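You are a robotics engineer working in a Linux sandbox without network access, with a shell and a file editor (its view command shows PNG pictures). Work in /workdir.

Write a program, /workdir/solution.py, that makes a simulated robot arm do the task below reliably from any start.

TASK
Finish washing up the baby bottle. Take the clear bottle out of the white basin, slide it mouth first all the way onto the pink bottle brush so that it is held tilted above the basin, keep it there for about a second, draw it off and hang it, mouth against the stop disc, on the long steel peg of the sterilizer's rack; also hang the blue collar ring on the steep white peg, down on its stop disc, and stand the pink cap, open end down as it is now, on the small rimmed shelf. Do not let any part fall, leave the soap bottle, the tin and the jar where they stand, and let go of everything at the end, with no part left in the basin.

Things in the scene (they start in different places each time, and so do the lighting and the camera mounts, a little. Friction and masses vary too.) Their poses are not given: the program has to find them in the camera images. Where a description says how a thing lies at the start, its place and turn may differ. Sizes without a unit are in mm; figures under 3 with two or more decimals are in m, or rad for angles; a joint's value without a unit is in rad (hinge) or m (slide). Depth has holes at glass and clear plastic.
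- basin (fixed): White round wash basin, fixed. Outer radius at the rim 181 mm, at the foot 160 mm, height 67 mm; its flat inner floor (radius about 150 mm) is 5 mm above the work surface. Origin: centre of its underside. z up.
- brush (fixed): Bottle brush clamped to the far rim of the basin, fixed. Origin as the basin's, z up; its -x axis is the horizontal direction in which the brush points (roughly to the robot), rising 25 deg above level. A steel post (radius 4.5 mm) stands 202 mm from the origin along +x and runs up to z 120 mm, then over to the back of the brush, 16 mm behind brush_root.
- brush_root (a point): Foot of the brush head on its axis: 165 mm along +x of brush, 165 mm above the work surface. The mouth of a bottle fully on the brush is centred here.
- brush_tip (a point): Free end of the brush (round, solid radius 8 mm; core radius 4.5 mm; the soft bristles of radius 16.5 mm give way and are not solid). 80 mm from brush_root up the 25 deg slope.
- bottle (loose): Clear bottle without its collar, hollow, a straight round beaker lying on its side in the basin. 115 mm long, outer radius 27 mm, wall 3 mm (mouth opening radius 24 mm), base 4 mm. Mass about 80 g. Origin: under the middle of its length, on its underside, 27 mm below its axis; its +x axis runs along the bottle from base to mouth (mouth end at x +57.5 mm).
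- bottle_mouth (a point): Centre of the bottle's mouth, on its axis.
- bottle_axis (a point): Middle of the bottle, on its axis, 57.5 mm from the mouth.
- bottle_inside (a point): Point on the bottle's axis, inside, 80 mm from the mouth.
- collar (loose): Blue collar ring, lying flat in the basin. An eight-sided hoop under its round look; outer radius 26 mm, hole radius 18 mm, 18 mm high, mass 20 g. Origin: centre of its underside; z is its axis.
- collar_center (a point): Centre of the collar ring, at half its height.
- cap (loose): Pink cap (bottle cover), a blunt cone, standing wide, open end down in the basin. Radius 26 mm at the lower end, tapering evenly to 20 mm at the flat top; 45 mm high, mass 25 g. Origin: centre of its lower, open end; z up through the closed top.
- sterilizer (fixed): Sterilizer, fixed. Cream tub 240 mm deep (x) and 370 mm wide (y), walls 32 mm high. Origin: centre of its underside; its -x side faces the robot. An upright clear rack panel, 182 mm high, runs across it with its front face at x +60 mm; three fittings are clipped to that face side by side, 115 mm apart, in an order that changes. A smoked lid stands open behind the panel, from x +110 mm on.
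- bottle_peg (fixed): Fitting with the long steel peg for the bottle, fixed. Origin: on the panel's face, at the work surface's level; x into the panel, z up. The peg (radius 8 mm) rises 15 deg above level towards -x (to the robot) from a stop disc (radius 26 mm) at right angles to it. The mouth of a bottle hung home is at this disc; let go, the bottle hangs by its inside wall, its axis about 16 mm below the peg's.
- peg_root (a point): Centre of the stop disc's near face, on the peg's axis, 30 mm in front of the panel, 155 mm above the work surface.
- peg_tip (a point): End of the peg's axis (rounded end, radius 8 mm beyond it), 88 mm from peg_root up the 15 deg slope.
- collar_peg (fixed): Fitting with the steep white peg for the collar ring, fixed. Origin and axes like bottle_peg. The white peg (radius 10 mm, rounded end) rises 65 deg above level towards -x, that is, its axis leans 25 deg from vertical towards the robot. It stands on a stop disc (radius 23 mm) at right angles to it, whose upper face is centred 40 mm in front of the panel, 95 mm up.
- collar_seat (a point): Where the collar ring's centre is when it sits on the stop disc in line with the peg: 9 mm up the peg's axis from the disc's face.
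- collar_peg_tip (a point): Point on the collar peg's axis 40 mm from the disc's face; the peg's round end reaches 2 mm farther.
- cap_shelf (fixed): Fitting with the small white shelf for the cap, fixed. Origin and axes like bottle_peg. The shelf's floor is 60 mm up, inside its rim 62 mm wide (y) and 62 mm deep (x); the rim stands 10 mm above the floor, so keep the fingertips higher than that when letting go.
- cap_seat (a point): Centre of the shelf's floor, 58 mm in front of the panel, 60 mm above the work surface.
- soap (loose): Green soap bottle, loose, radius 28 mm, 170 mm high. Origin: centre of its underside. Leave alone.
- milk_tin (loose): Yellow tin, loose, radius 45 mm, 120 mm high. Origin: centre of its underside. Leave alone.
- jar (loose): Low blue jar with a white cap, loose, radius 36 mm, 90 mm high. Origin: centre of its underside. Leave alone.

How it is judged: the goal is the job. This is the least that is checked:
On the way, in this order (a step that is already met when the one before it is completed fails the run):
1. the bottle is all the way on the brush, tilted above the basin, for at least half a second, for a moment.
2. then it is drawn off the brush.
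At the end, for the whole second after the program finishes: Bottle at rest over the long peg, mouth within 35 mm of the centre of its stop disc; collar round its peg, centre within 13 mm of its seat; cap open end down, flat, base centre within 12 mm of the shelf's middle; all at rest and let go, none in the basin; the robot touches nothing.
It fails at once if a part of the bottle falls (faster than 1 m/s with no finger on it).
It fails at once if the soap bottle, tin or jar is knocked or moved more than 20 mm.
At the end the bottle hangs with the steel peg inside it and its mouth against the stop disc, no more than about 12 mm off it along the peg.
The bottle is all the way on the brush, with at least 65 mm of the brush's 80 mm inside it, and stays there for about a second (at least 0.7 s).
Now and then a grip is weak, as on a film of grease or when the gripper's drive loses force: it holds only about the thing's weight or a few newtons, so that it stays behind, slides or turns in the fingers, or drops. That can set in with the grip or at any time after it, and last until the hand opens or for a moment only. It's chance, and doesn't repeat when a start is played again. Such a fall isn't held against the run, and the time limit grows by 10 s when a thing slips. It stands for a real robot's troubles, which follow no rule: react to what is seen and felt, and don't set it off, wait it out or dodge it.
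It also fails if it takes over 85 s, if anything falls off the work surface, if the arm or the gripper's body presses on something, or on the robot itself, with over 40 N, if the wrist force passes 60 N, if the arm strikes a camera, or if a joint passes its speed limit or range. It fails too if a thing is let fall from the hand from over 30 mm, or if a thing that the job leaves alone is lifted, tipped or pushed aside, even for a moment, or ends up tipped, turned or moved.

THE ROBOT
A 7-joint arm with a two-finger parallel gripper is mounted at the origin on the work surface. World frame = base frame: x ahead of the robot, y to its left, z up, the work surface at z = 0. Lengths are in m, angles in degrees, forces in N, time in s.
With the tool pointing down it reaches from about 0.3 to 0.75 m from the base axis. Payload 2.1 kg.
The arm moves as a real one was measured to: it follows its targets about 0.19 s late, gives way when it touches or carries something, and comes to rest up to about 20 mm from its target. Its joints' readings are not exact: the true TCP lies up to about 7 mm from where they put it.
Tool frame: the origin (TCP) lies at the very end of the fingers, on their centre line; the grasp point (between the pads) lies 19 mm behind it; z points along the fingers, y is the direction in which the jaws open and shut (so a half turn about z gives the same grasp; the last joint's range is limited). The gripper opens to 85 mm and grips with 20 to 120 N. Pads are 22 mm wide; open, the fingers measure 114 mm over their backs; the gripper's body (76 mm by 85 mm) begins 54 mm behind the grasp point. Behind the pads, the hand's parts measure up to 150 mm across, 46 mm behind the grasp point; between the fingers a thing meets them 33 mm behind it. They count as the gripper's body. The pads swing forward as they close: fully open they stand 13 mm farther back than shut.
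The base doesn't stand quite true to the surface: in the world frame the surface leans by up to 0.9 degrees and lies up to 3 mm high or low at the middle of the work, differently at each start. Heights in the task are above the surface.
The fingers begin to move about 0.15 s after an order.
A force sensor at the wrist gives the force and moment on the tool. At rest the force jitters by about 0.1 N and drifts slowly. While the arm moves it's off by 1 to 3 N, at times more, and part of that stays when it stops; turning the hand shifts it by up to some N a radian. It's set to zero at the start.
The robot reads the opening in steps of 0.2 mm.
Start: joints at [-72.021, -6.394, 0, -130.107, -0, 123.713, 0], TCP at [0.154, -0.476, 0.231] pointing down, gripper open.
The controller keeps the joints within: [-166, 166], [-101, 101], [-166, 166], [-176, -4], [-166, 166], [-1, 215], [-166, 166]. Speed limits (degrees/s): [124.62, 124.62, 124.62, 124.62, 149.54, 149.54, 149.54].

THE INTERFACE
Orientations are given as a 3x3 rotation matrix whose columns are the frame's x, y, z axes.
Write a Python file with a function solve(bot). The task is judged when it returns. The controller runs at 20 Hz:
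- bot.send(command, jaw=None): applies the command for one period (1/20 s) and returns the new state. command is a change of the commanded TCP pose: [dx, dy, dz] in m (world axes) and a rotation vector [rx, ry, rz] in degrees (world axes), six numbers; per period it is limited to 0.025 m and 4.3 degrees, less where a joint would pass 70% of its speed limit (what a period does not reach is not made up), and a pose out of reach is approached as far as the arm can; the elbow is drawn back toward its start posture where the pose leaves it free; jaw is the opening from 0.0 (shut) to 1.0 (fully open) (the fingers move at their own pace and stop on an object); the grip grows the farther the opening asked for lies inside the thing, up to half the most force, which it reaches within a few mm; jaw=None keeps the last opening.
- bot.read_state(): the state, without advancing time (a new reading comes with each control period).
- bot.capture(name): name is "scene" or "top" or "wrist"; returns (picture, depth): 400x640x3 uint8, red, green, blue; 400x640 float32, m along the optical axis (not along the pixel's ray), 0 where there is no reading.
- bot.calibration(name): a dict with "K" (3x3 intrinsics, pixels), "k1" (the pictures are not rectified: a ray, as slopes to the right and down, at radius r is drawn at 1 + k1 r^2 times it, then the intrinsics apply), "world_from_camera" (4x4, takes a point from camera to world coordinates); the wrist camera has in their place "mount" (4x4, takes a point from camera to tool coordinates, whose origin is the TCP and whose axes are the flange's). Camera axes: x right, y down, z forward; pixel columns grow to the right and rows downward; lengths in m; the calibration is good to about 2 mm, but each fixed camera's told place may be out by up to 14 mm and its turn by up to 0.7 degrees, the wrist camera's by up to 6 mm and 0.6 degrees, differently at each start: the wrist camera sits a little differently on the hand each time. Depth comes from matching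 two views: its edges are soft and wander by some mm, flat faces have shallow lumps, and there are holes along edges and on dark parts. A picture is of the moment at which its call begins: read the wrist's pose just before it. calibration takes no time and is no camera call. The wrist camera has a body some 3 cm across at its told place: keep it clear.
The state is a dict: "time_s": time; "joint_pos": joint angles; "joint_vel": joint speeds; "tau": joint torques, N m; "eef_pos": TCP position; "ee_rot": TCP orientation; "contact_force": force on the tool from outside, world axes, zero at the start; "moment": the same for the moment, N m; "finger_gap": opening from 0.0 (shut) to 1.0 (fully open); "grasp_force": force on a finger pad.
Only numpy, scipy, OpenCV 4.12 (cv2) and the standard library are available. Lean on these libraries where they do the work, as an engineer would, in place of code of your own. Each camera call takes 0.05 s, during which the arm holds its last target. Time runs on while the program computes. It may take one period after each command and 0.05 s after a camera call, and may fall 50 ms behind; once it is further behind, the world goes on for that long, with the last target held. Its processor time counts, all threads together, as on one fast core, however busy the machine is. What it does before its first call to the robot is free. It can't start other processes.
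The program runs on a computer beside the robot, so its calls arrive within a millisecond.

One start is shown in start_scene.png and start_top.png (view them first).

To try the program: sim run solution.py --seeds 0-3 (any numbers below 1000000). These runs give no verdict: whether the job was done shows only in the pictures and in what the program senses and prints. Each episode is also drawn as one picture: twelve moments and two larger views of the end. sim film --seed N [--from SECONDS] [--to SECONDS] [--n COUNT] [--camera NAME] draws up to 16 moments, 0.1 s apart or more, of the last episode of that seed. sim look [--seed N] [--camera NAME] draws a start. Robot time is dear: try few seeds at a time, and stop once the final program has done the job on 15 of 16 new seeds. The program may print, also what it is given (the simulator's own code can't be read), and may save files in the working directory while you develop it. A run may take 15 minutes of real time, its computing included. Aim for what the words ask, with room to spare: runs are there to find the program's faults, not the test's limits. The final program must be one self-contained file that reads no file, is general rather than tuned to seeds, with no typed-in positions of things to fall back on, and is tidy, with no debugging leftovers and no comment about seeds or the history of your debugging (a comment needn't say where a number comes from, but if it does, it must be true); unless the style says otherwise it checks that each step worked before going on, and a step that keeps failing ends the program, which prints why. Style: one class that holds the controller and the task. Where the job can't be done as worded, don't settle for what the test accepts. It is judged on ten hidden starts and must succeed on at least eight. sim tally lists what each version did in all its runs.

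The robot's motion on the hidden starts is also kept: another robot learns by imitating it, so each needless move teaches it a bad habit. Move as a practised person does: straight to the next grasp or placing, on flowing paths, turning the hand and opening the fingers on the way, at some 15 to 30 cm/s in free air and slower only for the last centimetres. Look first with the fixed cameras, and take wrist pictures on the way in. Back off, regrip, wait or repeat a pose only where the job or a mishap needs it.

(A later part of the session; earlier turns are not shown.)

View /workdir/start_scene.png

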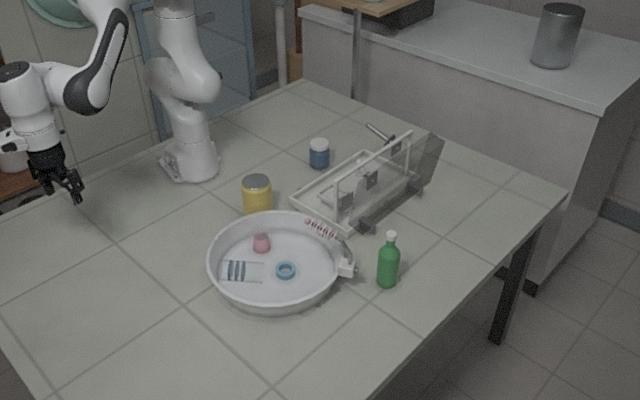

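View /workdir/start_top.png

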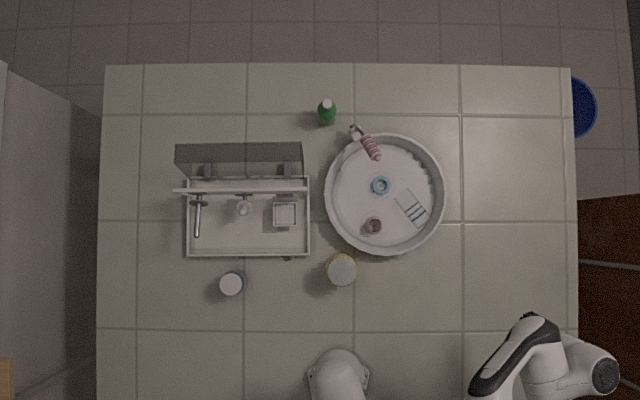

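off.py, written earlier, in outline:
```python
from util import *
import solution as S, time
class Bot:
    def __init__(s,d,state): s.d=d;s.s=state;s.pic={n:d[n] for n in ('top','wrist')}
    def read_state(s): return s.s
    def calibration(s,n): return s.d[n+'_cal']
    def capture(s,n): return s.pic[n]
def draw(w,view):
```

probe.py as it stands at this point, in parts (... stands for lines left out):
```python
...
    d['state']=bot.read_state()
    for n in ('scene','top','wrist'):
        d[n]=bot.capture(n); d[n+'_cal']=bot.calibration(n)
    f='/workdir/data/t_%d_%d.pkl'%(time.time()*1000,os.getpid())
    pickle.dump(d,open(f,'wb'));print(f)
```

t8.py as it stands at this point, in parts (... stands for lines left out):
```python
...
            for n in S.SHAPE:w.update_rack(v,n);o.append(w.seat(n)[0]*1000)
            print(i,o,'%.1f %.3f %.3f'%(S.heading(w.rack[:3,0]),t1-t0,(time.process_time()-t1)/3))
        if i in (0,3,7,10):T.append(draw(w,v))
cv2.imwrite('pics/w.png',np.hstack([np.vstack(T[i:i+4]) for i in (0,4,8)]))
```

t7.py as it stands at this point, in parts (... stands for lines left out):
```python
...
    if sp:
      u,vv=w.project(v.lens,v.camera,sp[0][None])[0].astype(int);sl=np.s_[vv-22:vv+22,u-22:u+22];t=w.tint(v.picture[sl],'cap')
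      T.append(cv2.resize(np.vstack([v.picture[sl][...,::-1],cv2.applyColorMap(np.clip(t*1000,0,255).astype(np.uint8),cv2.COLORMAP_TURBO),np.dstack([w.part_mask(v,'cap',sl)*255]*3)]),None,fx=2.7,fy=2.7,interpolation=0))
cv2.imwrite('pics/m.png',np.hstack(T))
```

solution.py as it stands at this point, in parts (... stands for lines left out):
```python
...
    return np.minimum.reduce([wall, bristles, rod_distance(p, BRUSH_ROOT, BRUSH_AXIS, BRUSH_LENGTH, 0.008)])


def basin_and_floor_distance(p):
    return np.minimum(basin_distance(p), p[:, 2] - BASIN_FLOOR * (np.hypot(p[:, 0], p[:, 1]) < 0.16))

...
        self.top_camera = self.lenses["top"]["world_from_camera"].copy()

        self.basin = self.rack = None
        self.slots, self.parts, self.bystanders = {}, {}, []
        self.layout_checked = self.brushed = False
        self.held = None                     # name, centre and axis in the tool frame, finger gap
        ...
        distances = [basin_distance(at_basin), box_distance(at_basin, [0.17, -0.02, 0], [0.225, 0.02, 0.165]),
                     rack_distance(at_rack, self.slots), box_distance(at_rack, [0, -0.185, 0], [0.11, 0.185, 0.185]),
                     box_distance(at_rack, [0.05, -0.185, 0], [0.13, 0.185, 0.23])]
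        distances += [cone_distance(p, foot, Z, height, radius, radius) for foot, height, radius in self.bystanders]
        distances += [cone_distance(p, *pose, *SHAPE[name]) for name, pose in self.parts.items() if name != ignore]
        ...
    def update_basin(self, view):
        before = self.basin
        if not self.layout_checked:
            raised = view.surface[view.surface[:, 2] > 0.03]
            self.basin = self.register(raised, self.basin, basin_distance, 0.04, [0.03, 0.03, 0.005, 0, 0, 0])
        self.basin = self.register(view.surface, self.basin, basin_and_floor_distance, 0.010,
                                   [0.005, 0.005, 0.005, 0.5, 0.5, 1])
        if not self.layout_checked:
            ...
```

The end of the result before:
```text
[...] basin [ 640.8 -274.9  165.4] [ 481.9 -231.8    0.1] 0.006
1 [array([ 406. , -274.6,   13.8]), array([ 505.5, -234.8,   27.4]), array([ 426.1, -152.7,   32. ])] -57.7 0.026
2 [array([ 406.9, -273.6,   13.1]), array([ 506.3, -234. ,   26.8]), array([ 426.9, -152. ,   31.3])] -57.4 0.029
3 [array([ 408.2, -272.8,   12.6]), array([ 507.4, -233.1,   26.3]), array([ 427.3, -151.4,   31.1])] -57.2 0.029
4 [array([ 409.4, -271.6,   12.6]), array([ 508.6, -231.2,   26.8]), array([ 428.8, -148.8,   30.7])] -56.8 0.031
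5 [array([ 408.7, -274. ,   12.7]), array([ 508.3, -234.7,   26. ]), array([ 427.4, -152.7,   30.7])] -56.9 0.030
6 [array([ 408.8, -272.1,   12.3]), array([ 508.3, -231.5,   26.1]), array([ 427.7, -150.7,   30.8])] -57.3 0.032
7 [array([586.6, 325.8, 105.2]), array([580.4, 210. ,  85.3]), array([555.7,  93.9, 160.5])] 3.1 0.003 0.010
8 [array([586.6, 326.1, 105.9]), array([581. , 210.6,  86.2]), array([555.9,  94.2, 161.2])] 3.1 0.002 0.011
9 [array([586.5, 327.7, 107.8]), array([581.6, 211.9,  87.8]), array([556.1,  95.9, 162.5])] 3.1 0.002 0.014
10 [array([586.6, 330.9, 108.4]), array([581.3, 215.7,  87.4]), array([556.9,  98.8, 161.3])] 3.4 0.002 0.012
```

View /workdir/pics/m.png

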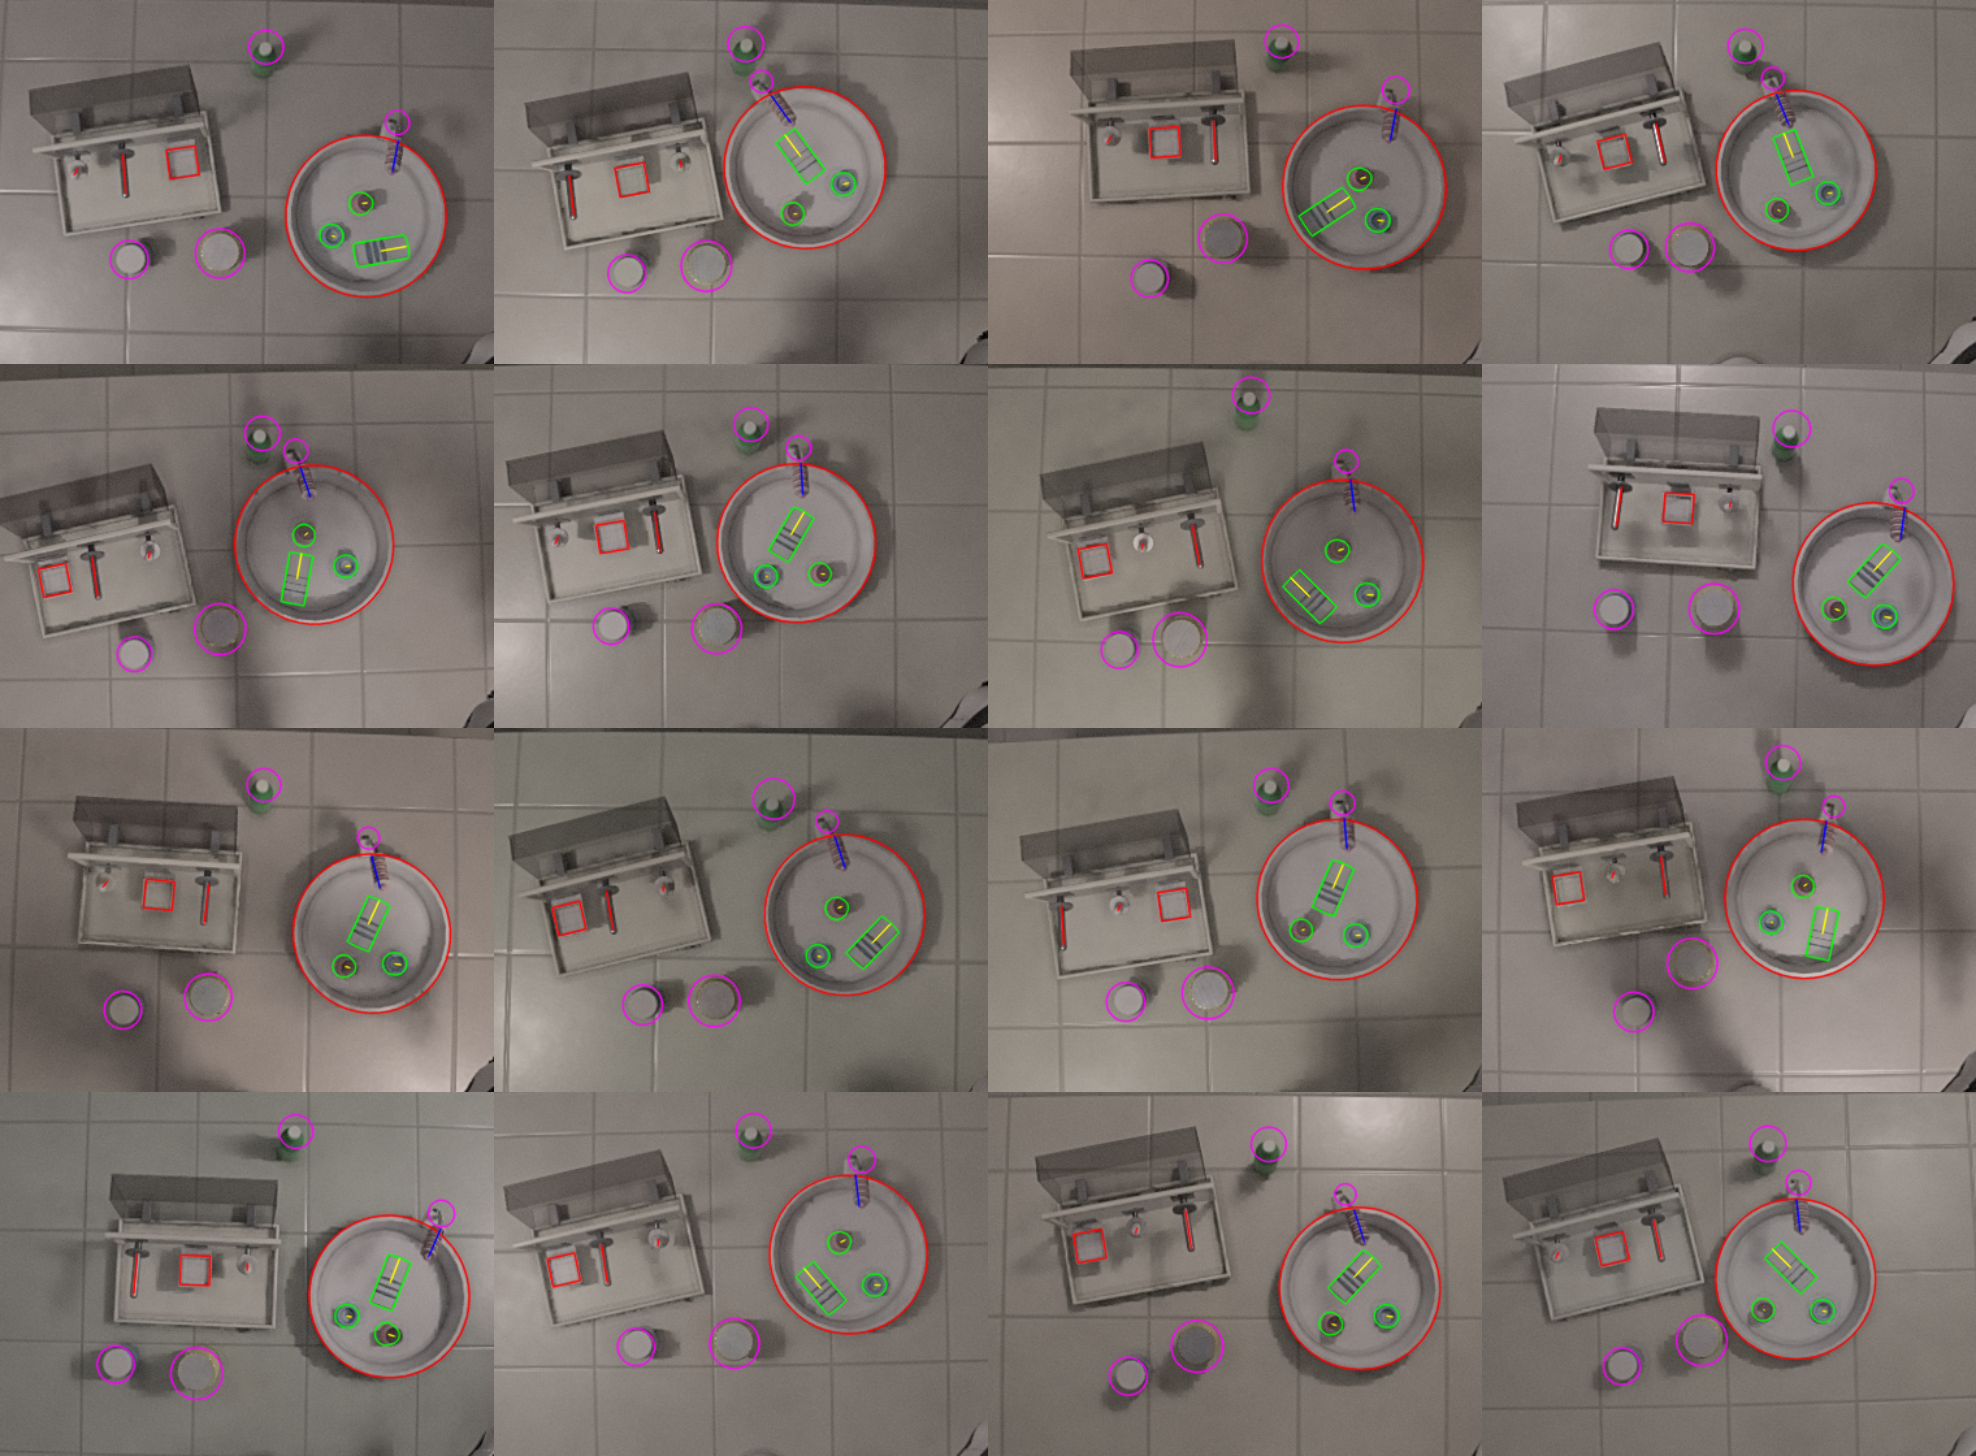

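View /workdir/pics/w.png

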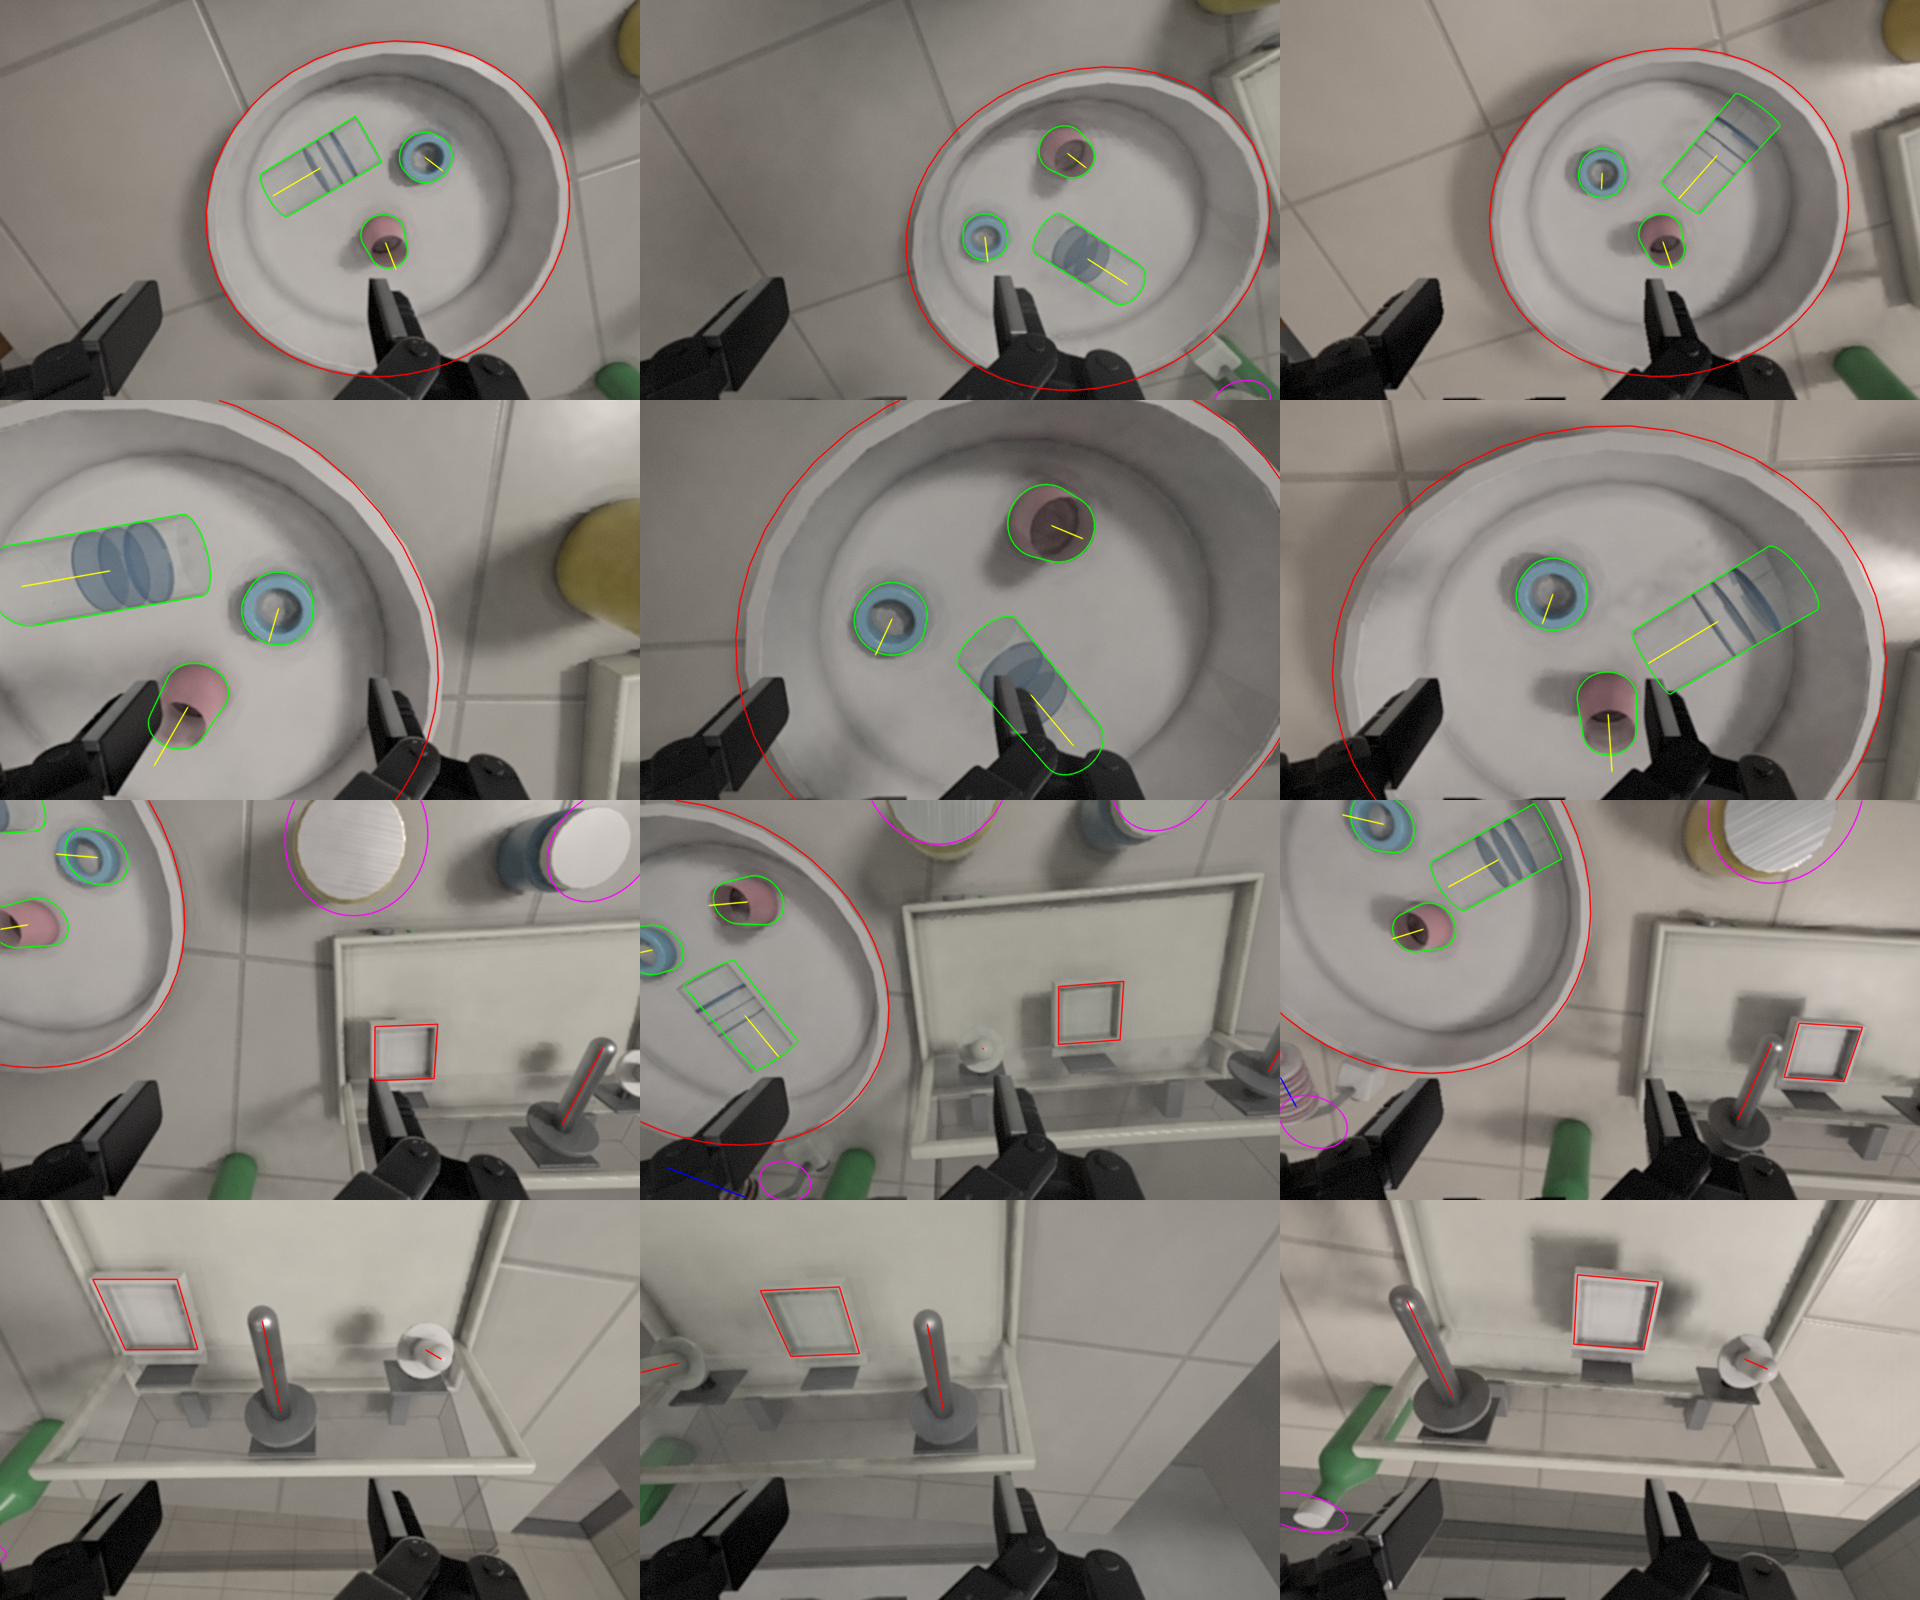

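```bash
cd /workdir; cat > ed.py <<'E'
s=open('/workdir/solution.py').read()
def rep(a,b):
    global s
    assert s.count(a)==1,(s.count(a),a)
    s=s.replace(a,b)
def between(a,b,new):
    global s
    assert s.count(a)==1,(s.count(a),a)
    i=s.index(a);j=s.index(b,i);s=s[:i]+new+s[j:]
def save(): open('/workdir/solution.py','w').write(s)
E
python3 - <<'E'
from ed import *
rep('''            raised = view.surface[view.surface[:, 2] > 0.03]
            self.basin = self.register(raised, self.basin, basin_distance, 0.04, [0.03, 0.03, 0.005, 0, 0, 0])
''','''            rim = view.surface[np.abs(view.surface[:, 2] - 0.067) < 0.012]
            self.basin = self.register(rim, self.basin, rim_distance, 0.045, [0.03, 0.03, 0, 0, 0, 0])
''')
rep('def basin_and_floor_distance','''def rim_distance(p):
    return np.hypot(p[:, 0], p[:, 1]) - 0.175


def basin_and_floor_distance''')
save()
E
cat > harness.py <<'E'

import pickle, time, os, copy
class Logged(BottleWasher):
    def __init__(s,bot):
        s.L=[];s.V=[];s.E=[];super().__init__(bot)
    def note(s,*a): s.E.append('%.2f '%s.state['time_s']+' '.join(str(np.round(x,1)) if isinstance(x,(np.ndarray,float)) else str(x) for x in a))
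    def snap(s):
        if s.V and 'parts' not in s.V[-1]: s.V[-1].update(parts=dict(s.parts),basin=s.basin,rack=s.rack,held=copy.copy(s.held),slots=s.slots,bystanders=s.bystanders,mount=s.mount)
    def step(s):
        s.snap();super().step();s.L.append((s.trail[-1][1],s.state,s.trim.copy()))
    def look(s,camera='wrist'):
        s.snap();v=super().look(camera);s.V.append(dict(name=camera,state=s.state,picture=v.picture,depth=v.depth,camera=v.camera,tool=v.tool));return v
    def fit_part(s,view,name,c,a,*r):
        f=super().fit_part(view,name,c,a,*r)
        s.note('  fit',len(s.V)-1,name,*( ['d',(f.centre-c)*1000,'ang',float(angle_between(f.axis,a)),'mis',float(f.misfit)] if f else [None]));return f
    def update_rack(s,v,n):
        a=s.seat(n)[0];super().update_rack(v,n);s.note('  rack',len(s.V)-1,(s.seat(n)[0]-a)*1000,'h',float((v.tool[2,3]-a[2])*1000))
    def update_basin(s,v):
        a=to_world(s.basin,BRUSH_ROOT);super().update_basin(v);s.note('  basin',len(s.V)-1,(to_world(s.basin,BRUSH_ROOT)-a)*1000)
    def steer(s,g): s.goal=g;super().steer(g)
    def err(s): e=s.measured_pose()-s.goal;return e[:3]*1000,e[3:],'F',s.state['contact_force']
    def grip(s,n):
        s.note('GRIP',n,s.goal[3:],'err',*s.err());super().grip(n);s.note(' gap',s.held.gap*1000,'force',float(s.state['grasp_force']),s.held.centre*1000)
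    def release(s): s.note('RELEASE err',*s.err(),s.held.centre*1000,float(s.held_slope()));super().release()
    def halt(s): s.note('halt');super().halt()
    def route(s,*a,**k):
        t=time.process_time();r=super().route(*a,**k);s.note('route %.0f ms'%((time.process_time()-t)*1000));return r
def solve(bot):
    w=Logged(bot)
    try: w.run()
    finally:
        w.snap();fin=dict(top=bot.capture('top'),scene=bot.capture('scene'))
        f='/workdir/data/t_%d_%d.pkl'%(time.time()*1000,os.getpid())
        pickle.dump(dict(L=w.L,V=w.V,E=w.E,cal={n:bot.calibration(n) for n in ('top','wrist','scene')},fin=fin),open(f,'wb'));print(f)
E
cat > go.sh <<'E'
cd /workdir; cat solution.py harness.py $2 > dev.py; sim run dev.py --seeds $1 > o.txt; grep -v pkl o.txt; awk '/^seed/{s=$2;sub(":","",s)} /pkl/{printf "mv %s data/r_%d.pkl\n",$1,s}' o.txt | sh
E
cat > show.py <<'E'
import sys
from off import *
from types import SimpleNamespace as NS
def load(n): return pickle.load(open('data/r_%s.pkl'%n,'rb'))
def restore(d,i):
    v=d['V'][i];b=Bot({'top':None,'wrist':None,'top_cal':d['cal']['top'],'wrist_cal':d['cal']['wrist']},v['state']);b.pic[v['name']]=(v['picture'],v['depth'])
    w=S.BottleWasher(b)
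    for k in ('parts','basin','rack','held','slots','bystanders','mount'): setattr(w,k,v[k])
    if v['name']=='top':w.top_camera=v['camera']
    return w,w.look(v['name'])
if __name__=='__main__':
    d=load(sys.argv[1]);print('\n'.join(d['E']));T=[]
    ids=[int(x) for x in sys.argv[2].split(',')] if len(sys.argv)>2 else range(2,len(d['V']))
    for i in ids:
        w,v=restore(d,i);im=draw(w,v);cv2.putText(im,'%d t=%.1f'%(i,w.state['time_s']),(5,25),0,.8,(0,0,255),2);T.append(im if len(ids)<=9 else cv2.resize(im,(400,250),interpolation=cv2.INTER_AREA))
    n=3 if len(ids)<=9 else 5
    T+=[T[0]*0]*(-len(T)%n);cv2.imwrite('pics/w.png',np.vstack([np.hstack(T[i:i+n]) for i in range(0,len(T),n)]))
    L=d['L'];t=np.array([l[1]['time_s'] for l in L]);c=np.array([l[0] for l in L]);p=np.array([l[1]['eef_pos'] for l in L])
    cl=np.mean([np.array([np.interp(t-.165+o,t,c[:,k]) for k in range(3)]).T for o in np.linspace(-.14,.14,5)],0)
    plot([('p',p*1000),('speed',np.linalg.norm(np.gradient(p,t,axis=0),axis=1)*100),('err',(p-cl)*1000),('ang',c[:,3:]),('F',[l[1]['contact_force'] for l in L]),('gap/force',[[l[1]['finger_gap']*85,l[1]['grasp_force']] for l in L]),('qd',[l[1]['joint_vel'] for l in L])],t,'pics/m.png',H=180)
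E
sh go.sh 0; python3 show.py 0
```

```text
seed 0: ran (32.21 s, 0.11 s of it while the program computed)
  peaks (forces smoothed over 0.04 s; joint_speed as a share of its limit): {'wrist_N': 14.98, 'joint_speed': 0.68}
  printed:
    Done: the bottle is brushed, and bottle, collar and cap are on the rack.
seed 0 drawn, picture: /workdir/pics/film_22_0.png
1 run
0.05   fit 1 bottle None
0.05   fit 1 bottle d [-10.3   3.    0. ] ang 39.9 mis 0.4
0.05   fit 1 bottle d [-10.3   3.    0. ] ang 20.1 mis 0.4
0.05 route 0 ms
1.55   basin 2 [-2.6 -8.4  0.9]
1.55   fit 2 collar d [ 0.2 -1.9  0. ] ang 0.0 mis 0.9
2.35   fit 3 collar d [4.1 3.3 0. ] ang 0.0 mis 0.8
2.45   fit 4 collar d [0.2 0.4 0. ] ang 0.0 mis 0.8
3.05 GRIP collar [17.3  0.   0. ] err [ 0.6  1.7 -4.9] [ 0.1 -0.1  0.5] F [-2.9 -2.2 -0.7]
3.45  gap 50.2 force 62.1 [-5.4 -0.  -8. ]
3.45 route 2 ms
4.05   fit 5 collar d [3.7 1.1 1.7] ang 1.4 mis 1.0
6.25   rack 6 [-5.3 12.7  4.2] h 46.9
6.25   fit 6 collar d [-0.2 -0.   0.4] ang 1.4 mis 0.9
6.65   rack 7 [0.9 0.5 1.1] h 41.9
6.65   fit 7 collar d [ 1.2  0.2 -0.5] ang 2.8 mis 1.1
7.05   rack 8 [ 2.1 -1.   1.7] h 50.8
7.05   fit 8 collar d [-0.8 -0.1  0.2] ang 1.5 mis 0.9
7.85 halt
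7.85 RELEASE err [-0.1  3.   3.3] [-0.   0.3 -0.6] F [-6.2 -3.   4.9] [-1.3  0.  -9.8] 88.5
8.45   fit 9 collar d [-5.6  3.1 -1.3] ang 1.4 mis 0.6
8.45 route 8 ms
11.25   basin 10 [2.6 0.3 4.6]
11.25   fit 10 cap d [ 6.4 -2.1  0. ] ang 0.0 mis 1.0
12.35   fit 11 cap d [-0.1  4.2  0. ] ang 0.0 mis 0.7
12.50   fit 12 cap d [0.3 0.5 0. ] ang 0.0 mis 0.7
13.10 GRIP cap [-17.8  10.    0. ] err [ 0.2 -0.3 -5.5] [ 0.  -0.4 -0.3] F [-2.2  0.  -1.5]
13.50  gap 45.0 force 60.6 [ -6.   -0.  -10.8]
13.50 route 3 ms
14.10   fit 13 cap d [ 2.3 -0.7  2.1] ang 0.8 mis 0.4
15.40   rack 14 [-1.3 -1.4 -4.3] h 42.7
15.40   fit 14 cap d [ 0.2 -0.  -1.5] ang 1.7 mis 0.5
15.80   rack 15 [0.5 0.9 1.6] h 38.1
15.80   fit 15 cap d [-0.1 -0.  -0.1] ang 1.3 mis 0.4
16.15   rack 16 [ 0.2 -0.2  0.7] h 32.6
16.15   fit 16 cap d [0.1 0.  1.5] ang 0.6 mis 0.3
16.75 halt
16.75 RELEASE err [2.9 1.4 2.3] [ 0.1 -0.   0. ] F [-5.1 -2.1  4.7] [ -3.2  -0.  -12.3] 80.2
17.35   fit 17 cap d [ 3.1  1.1 -0.3] ang 1.6 mis 0.5
17.35 route 4 ms
19.35   basin 18 [ 1.4  2.6 -1.7]
19.35   fit 18 bottle d [6.2 2.9 0. ] ang 1.1 mis 0.3
19.90   fit 19 bottle d [-0.5  0.3  0. ] ang 0.1 mis 0.3
20.00   fit 20 bottle d [0.2 0.3 0. ] ang 0.0 mis 0.2
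20.60 GRIP bottle [-79.1  20.  -10. ] err [-0.7 -1.4  2. ] [-0.3 -0.  -0.1] F [ 0.7  0.  -1.2]
20.95  gap 52.2 force 62.5 [  3.3   0.  -13. ]
20.95 route 0 ms
21.55   fit 21 bottle d [-0.1  0.4 -0.4] ang 0.2 mis 0.3
23.00   fit 22 bottle d [ 0.  -0.  -0.3] ang 0.1 mis 0.3
24.75   fit 23 bottle d [-0.   0.   0.1] ang 0.1 mis 0.3
25.10 route 0 ms
26.15   fit 24 bottle d [ 0.1 -0.   0.1] ang 0.1 mis 0.3
27.75   rack 25 [-0.2 -2.  -2.2] h 59.5
27.75   fit 25 bottle d [-0.  -0.  -0.2] ang 0.2 mis 0.3
28.15   rack 26 [2.1 0.2 2.5] h 61.2
28.15   fit 26 bottle d [-0.  -0.  -0.6] ang 1.3 mis 0.3
28.40   rack 27 [-0.   0.5  1.1] h 48.8
28.40   fit 27 bottle d [-0.1 -0.  -0.7] ang 1.5 mis 0.3
29.65 halt
29.65 RELEASE err [-2.5  4.2 -1.2] [ 0.1 -0.1  0.3] F [-9.5 -2.2  0.1] [  2.5   0.  -11.2] -22.8
30.25   fit 28 bottle d [-0.8  1.2 -4.5] ang 0.9 mis 0.2
```

View /workdir/pics/film_22_0.png

View /workdir/pics/w.png

View /workdir/pics/m.png

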